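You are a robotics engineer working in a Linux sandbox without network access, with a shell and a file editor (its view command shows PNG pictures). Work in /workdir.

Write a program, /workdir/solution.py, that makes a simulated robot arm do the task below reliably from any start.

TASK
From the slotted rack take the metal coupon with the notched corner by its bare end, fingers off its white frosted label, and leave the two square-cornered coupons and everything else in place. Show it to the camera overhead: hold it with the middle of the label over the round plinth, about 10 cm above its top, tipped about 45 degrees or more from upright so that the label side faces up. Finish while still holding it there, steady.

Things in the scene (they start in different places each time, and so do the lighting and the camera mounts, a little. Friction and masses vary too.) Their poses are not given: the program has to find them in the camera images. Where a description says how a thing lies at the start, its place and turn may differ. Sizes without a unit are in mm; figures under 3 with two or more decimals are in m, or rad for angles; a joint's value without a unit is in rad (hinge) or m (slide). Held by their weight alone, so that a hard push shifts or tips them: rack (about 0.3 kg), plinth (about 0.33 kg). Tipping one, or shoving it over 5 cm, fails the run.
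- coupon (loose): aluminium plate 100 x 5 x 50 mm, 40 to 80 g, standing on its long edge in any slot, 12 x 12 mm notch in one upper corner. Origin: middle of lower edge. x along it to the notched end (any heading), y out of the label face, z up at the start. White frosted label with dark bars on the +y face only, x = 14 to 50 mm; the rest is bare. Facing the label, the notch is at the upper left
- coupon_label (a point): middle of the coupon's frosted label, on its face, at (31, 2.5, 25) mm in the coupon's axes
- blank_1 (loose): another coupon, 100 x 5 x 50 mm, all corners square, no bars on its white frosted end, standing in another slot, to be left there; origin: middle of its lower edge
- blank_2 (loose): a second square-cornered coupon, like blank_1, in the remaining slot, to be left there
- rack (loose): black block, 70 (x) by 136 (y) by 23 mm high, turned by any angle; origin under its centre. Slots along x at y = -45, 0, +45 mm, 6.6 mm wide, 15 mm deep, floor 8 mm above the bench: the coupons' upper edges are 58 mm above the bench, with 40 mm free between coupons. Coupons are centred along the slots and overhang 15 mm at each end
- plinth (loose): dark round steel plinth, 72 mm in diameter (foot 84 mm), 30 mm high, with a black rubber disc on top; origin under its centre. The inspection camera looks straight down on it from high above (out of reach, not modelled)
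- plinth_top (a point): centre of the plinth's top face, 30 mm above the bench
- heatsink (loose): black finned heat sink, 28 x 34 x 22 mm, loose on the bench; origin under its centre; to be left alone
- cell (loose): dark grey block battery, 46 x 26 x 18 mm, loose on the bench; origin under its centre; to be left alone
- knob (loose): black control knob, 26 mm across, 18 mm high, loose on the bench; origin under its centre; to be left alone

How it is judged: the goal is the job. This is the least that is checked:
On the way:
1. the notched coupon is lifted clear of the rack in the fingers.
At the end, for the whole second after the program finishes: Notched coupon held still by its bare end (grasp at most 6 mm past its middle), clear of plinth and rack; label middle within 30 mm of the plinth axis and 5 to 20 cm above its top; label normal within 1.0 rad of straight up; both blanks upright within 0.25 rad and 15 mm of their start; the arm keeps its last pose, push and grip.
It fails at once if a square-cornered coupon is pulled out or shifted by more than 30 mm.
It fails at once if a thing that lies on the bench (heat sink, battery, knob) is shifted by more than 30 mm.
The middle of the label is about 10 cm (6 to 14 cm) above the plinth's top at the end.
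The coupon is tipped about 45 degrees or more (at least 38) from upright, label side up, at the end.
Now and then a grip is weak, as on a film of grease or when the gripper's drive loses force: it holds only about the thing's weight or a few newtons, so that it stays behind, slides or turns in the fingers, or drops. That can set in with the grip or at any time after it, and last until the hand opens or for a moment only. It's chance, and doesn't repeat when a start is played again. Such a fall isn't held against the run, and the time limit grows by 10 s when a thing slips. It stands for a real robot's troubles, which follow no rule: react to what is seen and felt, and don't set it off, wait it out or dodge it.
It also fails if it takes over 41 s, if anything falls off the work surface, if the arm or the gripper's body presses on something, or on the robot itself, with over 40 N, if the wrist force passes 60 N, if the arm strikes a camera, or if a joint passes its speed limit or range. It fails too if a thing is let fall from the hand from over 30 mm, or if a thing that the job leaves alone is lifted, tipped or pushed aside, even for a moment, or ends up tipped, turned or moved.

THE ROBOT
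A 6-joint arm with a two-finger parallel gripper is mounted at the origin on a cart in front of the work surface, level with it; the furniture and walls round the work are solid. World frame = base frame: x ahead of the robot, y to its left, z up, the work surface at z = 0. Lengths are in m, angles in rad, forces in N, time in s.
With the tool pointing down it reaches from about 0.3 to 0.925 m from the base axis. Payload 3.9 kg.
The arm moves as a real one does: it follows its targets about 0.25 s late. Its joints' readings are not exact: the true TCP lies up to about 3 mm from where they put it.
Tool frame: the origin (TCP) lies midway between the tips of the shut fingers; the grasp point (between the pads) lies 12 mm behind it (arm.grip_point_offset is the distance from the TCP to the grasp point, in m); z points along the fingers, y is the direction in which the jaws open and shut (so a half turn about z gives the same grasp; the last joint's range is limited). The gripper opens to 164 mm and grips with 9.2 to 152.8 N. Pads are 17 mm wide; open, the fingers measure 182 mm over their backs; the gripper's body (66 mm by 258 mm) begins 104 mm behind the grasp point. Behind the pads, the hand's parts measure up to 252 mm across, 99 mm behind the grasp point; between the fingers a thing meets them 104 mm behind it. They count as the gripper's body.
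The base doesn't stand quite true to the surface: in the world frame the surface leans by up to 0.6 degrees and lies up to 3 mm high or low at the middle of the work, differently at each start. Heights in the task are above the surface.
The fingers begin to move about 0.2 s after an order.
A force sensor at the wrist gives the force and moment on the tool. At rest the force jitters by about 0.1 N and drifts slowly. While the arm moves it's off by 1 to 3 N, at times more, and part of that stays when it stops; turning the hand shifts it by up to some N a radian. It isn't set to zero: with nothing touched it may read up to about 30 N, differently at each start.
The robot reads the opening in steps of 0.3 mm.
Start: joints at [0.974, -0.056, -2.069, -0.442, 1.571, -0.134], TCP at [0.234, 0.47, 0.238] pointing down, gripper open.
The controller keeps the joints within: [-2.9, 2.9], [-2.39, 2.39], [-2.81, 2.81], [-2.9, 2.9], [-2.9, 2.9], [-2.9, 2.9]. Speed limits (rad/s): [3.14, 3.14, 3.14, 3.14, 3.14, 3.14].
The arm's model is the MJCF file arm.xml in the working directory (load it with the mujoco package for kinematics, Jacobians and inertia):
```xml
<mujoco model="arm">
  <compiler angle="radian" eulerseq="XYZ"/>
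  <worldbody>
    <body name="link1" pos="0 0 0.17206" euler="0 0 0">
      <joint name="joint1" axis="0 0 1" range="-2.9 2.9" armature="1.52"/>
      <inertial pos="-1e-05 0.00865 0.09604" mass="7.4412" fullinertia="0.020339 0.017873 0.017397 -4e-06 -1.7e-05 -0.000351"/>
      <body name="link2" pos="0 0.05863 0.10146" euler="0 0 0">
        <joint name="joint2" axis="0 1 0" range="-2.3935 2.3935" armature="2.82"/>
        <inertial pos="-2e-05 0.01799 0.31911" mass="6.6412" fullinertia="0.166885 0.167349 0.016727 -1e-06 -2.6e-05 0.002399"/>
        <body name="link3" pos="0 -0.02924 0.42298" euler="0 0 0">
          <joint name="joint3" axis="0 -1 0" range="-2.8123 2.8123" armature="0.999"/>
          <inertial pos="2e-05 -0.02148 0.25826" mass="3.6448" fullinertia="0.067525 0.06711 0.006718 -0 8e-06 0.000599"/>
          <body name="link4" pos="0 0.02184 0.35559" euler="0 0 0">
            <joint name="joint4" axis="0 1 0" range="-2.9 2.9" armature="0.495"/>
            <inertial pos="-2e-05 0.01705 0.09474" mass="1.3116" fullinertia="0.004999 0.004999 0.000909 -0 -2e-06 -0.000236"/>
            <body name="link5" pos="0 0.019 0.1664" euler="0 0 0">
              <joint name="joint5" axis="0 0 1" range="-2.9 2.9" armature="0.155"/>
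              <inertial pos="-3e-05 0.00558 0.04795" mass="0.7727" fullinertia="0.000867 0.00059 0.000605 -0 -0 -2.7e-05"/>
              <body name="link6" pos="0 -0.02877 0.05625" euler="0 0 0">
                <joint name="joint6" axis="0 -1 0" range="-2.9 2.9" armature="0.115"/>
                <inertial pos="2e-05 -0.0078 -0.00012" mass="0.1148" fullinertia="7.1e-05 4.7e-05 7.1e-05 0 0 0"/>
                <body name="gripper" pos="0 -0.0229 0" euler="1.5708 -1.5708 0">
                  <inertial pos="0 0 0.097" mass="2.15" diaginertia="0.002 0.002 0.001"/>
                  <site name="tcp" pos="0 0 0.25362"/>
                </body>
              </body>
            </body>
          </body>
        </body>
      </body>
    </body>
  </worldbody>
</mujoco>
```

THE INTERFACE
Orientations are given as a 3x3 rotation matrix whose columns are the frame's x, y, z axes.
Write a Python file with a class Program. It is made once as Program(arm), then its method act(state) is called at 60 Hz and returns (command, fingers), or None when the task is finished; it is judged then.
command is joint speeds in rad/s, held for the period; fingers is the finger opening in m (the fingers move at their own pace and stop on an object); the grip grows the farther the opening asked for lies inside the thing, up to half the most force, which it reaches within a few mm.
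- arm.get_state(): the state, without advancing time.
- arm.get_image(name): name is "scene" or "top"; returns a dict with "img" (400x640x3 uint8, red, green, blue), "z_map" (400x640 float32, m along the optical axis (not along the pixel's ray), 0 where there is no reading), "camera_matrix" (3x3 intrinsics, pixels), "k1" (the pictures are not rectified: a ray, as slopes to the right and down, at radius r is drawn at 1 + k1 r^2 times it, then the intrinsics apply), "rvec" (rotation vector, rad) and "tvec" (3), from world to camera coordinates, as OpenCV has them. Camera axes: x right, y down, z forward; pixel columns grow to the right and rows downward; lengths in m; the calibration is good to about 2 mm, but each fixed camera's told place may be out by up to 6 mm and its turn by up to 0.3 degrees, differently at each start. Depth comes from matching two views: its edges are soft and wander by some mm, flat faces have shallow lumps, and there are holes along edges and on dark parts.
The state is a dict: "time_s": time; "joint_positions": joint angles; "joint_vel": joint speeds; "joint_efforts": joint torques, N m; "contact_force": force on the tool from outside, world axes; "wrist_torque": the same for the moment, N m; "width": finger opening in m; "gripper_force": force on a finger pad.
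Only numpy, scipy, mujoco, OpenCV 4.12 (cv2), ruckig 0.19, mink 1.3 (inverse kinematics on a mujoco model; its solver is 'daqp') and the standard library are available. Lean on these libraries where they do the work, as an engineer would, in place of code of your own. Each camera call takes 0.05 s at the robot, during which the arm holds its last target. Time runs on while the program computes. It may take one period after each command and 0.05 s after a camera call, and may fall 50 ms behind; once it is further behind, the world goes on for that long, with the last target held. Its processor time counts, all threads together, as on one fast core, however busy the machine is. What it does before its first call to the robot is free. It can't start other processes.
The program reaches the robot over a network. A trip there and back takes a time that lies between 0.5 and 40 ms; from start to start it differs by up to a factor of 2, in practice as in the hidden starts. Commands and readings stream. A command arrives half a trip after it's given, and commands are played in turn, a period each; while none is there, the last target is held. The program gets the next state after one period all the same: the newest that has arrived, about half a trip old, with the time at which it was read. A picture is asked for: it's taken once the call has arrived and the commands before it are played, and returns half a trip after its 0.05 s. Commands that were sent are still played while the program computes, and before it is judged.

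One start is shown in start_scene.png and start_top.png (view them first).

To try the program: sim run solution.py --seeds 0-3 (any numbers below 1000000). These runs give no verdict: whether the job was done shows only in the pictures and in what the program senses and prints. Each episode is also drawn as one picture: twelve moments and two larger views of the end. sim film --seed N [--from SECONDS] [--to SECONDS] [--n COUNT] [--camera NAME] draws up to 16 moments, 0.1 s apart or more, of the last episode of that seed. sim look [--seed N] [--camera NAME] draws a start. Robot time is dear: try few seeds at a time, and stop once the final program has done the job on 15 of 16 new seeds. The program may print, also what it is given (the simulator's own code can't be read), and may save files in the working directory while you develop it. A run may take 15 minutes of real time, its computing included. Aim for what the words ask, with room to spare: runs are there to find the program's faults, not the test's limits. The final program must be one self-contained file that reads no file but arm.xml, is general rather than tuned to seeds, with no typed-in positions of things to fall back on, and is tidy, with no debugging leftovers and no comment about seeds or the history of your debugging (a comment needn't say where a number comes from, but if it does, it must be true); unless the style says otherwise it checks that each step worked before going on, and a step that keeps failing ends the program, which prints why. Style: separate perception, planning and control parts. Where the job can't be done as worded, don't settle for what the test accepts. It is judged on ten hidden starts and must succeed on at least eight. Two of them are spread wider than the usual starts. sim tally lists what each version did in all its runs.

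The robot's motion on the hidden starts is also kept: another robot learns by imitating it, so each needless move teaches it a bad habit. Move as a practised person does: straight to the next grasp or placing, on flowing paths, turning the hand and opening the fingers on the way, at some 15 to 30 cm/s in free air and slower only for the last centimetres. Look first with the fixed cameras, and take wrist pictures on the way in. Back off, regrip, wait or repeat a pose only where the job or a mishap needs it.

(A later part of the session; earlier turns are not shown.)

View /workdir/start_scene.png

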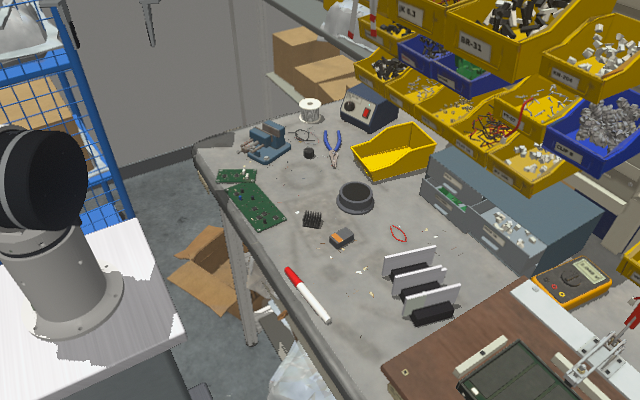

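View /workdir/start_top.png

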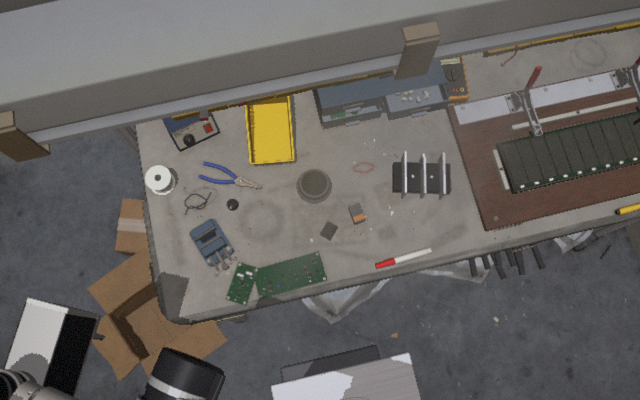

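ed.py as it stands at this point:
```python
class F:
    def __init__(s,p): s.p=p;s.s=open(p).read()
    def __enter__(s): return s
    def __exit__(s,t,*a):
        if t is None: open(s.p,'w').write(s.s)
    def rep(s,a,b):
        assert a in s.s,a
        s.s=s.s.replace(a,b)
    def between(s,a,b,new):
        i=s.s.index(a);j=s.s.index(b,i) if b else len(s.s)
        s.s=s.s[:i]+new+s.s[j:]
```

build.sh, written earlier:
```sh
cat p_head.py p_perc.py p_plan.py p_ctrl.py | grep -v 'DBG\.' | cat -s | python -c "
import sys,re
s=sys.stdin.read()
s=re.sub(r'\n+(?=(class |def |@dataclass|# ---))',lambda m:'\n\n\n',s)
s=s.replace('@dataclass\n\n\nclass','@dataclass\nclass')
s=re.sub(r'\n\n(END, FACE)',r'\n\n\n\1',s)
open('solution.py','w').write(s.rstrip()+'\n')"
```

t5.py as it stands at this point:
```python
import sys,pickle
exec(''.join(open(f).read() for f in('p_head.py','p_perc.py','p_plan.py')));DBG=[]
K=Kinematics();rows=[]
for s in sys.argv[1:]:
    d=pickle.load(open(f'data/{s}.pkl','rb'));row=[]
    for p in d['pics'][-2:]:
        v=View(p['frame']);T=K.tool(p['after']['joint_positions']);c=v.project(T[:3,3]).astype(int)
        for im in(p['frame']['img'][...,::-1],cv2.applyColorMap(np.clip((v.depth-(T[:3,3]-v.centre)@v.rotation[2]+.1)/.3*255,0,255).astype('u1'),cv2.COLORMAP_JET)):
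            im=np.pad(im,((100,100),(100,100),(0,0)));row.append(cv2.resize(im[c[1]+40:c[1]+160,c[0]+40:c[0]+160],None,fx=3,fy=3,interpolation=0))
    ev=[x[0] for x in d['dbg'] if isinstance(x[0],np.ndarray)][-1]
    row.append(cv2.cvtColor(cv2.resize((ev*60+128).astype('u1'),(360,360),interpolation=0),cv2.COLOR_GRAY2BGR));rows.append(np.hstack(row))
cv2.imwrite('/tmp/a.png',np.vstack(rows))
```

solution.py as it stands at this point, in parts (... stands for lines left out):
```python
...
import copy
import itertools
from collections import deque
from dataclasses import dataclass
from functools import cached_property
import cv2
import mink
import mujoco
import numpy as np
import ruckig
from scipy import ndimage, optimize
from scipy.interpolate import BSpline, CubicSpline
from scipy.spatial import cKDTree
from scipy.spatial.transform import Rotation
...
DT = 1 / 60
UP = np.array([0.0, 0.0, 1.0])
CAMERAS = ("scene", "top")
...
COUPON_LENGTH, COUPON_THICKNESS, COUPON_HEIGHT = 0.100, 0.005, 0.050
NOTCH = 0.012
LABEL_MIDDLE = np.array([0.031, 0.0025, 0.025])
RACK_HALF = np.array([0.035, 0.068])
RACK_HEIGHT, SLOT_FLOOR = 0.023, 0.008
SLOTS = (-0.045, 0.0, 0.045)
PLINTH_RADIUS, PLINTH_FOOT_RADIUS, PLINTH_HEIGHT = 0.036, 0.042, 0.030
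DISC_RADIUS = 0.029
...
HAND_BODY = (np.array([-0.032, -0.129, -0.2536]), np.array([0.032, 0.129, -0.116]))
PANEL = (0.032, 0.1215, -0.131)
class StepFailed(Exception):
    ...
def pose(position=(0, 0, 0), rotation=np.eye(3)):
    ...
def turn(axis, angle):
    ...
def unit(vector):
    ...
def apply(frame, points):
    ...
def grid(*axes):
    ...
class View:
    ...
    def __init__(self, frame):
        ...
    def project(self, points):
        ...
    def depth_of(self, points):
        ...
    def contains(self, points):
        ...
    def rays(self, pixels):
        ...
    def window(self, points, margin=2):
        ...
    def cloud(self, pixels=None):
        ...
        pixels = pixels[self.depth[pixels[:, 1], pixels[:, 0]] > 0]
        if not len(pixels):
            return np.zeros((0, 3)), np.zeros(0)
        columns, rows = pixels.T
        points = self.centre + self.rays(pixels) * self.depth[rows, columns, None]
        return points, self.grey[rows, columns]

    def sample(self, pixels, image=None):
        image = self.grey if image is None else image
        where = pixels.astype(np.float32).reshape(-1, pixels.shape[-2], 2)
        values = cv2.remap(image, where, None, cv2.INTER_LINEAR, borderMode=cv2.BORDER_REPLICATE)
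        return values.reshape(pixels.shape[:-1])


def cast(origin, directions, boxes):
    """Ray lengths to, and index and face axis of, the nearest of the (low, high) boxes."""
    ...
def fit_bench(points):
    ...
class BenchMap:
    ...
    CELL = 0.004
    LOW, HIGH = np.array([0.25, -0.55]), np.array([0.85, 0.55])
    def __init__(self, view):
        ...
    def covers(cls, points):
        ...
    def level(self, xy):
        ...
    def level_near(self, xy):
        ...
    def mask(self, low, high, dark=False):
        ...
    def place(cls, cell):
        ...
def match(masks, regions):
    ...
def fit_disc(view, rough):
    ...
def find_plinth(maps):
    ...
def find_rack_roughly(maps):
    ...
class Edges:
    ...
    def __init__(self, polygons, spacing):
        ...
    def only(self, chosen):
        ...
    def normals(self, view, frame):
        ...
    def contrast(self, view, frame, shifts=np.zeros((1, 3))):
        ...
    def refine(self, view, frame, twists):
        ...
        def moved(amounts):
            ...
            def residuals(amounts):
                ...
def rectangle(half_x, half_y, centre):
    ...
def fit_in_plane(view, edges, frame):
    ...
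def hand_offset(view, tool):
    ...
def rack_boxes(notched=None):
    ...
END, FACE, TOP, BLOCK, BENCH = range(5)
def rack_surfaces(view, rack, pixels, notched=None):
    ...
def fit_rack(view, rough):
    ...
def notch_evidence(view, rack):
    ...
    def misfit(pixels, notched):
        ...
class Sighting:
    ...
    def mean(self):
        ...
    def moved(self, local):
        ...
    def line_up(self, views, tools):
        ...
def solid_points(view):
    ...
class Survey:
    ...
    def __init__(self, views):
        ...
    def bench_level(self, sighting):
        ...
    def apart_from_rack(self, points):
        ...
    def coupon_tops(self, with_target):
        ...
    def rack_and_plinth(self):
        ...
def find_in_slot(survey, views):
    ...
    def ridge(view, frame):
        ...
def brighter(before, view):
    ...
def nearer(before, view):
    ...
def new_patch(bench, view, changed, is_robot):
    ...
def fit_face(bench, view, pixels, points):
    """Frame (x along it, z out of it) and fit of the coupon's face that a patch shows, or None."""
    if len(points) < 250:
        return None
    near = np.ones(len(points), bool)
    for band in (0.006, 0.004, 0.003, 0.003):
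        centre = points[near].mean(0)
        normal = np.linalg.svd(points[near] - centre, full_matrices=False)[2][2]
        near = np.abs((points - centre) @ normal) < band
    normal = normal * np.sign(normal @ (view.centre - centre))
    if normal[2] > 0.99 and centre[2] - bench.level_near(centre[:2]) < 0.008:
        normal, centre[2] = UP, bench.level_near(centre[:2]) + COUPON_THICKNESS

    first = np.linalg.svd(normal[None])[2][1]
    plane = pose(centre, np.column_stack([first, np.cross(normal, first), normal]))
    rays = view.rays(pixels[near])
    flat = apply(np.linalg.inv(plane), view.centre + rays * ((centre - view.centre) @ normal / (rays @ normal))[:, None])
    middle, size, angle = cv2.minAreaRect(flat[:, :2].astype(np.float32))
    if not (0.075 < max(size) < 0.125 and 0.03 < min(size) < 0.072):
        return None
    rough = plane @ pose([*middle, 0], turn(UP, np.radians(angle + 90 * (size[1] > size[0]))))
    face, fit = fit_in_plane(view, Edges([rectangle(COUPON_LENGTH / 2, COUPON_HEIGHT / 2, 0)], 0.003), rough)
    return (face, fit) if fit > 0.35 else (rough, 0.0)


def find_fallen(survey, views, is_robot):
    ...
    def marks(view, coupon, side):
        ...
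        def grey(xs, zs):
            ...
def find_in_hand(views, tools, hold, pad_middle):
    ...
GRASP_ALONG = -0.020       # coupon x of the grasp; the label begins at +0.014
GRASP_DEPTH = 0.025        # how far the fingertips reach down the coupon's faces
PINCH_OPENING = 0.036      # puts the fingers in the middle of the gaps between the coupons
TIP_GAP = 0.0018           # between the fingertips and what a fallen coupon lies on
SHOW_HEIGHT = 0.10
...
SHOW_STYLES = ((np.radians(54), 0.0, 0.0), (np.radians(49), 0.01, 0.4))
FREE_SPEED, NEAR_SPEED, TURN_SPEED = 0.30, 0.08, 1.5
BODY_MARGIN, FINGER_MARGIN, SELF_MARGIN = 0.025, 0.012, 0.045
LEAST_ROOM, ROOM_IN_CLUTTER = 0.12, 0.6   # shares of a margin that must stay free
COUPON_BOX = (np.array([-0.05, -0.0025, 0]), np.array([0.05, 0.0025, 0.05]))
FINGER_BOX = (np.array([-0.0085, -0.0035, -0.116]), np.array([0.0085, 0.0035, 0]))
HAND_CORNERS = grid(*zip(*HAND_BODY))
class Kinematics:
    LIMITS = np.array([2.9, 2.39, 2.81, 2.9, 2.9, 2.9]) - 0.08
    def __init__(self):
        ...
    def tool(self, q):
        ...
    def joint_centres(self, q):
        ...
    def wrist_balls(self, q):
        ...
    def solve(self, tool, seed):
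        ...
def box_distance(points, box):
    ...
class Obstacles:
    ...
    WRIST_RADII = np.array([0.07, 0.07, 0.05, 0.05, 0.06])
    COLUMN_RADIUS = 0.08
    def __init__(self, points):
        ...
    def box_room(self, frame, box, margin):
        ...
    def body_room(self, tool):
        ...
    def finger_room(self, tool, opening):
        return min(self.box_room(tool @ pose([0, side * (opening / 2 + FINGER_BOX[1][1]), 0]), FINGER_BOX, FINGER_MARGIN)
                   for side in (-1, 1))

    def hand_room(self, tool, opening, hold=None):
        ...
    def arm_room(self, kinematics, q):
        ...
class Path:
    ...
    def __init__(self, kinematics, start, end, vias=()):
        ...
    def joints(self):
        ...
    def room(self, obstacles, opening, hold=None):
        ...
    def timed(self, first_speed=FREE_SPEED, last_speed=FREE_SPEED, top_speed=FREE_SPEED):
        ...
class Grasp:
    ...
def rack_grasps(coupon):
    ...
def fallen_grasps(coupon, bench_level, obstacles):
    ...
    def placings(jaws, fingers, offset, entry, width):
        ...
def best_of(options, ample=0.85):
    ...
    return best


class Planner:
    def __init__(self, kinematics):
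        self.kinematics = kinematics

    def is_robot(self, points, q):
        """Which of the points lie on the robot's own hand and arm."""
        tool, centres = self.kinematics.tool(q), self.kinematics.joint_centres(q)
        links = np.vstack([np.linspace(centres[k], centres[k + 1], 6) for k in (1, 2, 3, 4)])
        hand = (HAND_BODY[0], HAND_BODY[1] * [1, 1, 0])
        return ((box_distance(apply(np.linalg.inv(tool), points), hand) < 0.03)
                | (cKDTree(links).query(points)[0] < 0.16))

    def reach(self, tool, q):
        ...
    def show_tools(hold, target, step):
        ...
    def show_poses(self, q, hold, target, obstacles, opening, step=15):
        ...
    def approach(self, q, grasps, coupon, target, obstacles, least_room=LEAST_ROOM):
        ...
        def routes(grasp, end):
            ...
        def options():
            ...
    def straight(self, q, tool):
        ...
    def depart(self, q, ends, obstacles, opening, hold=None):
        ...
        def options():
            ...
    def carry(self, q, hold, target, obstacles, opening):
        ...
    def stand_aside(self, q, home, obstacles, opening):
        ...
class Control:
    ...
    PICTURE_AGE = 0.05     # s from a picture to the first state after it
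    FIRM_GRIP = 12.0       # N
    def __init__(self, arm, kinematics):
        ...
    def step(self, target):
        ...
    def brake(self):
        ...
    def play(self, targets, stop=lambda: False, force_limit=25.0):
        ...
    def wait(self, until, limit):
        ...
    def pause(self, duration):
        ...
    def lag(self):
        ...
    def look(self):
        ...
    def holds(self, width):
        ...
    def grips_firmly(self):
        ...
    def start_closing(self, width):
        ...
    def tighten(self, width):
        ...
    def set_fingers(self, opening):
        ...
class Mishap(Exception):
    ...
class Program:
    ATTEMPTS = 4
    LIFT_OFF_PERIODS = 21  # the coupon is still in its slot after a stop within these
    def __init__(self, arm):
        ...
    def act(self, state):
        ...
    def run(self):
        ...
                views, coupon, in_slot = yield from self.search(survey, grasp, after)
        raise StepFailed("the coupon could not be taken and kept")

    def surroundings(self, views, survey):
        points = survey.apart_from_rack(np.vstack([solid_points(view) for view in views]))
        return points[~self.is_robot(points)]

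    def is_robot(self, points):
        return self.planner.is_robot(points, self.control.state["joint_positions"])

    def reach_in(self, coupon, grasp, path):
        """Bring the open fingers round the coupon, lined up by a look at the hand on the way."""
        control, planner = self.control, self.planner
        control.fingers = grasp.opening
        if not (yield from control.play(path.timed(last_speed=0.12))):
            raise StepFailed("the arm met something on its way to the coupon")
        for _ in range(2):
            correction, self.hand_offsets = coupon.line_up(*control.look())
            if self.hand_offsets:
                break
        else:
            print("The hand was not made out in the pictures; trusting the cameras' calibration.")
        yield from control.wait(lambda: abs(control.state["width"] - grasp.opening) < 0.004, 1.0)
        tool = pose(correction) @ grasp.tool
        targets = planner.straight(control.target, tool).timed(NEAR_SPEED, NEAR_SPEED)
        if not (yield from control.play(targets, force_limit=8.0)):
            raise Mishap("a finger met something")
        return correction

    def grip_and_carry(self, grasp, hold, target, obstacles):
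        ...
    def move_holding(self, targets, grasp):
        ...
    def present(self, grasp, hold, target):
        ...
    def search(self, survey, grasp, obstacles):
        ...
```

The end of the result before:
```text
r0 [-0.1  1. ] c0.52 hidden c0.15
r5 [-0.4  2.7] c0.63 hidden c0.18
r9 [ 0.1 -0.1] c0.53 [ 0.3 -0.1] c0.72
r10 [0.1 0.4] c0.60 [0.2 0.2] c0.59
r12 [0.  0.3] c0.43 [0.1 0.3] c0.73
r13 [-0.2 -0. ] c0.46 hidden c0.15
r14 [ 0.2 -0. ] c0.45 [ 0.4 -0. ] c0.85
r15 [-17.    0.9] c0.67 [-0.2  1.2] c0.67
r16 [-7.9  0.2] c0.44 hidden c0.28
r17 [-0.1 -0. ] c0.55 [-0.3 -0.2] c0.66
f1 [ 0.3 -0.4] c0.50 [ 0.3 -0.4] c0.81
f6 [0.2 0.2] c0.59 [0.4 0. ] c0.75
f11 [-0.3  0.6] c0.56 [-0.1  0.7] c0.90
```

```bash
cd /workdir; python - <<'E'
from ed import F
with F('p_perc.py') as f:
    f.rep('''    def sample(self, pixels, image=None):
        image = self.grey if image is None else image
''','''    def sample(self, pixels, image=None):
        """Values at sub-pixel places, of the grey picture unless another image is given."""
        image = self.grey if image is None else image
''')
    f.rep('''        flat = ''' if False else '''    flat = apply(np.linalg.inv(plane), view.centre + rays * ((centre - view.centre) @ normal / (rays @ normal))[:, None])
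''','''    depths = (centre - view.centre) @ normal / (rays @ normal)
    flat = apply(np.linalg.inv(plane), view.centre + rays * depths[:, None])
''')
with F('p_plan.py') as f:
    f.rep('''        return min(self.box_room(tool @ pose([0, side * (opening / 2 + FINGER_BOX[1][1]), 0]), FINGER_BOX, FINGER_MARGIN)
                   for side in (-1, 1))''','''        middle = opening / 2 + FINGER_BOX[1][1]
        return min(self.box_room(tool @ pose([0, side * middle, 0]), FINGER_BOX, FINGER_MARGIN) for side in (-1, 1))''')
    f.rep("    def is_robot(self","    def is_robot(self")
with F('p_ctrl.py') as f:
    f.rep("trusting the cameras' calibration.\")\n","trusting the cameras' calibration.\")\n")
E
sh build.sh; awk 'length>120' solution.py; grep -n -i -e dbg -e seed[^\ ,=+\[\)] solution.py; python - <<'E'
import pickle
exec(open('/workdir/solution.py').read())
rows=[]
for s in('r5','r15','r16'):
    p=pickle.load(open(f'/workdir/data/{s}.pkl','rb'))['pics'];S=Survey([View(x['frame']) for x in p[:2]]);v=S.maps[0].view;f=S.rack.frames[0];c=v.project(apply(f,[0,0,.03])).astype(int);row=[]
    for x in(p[0],p[-2]):
        a=cv2.resize(x['frame']['img'][c[1]-48:c[1]+48,c[0]-48:c[0]+48,::-1],None,fx=6,fy=6,interpolation=0)
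        for k,y in enumerate(SLOTS):
            if k!=S.slot: cv2.polylines(a,[((v.project(apply(f,rectangle(.05,.0025,[0,y,.058])))-c+48.5)*6).astype(np.int32)],True,(0,0,255))
        row.append(a)
    rows.append(np.vstack(row))
cv2.imwrite('/tmp/a.png',np.hstack(rows))
E
```

View /tmp/a.png

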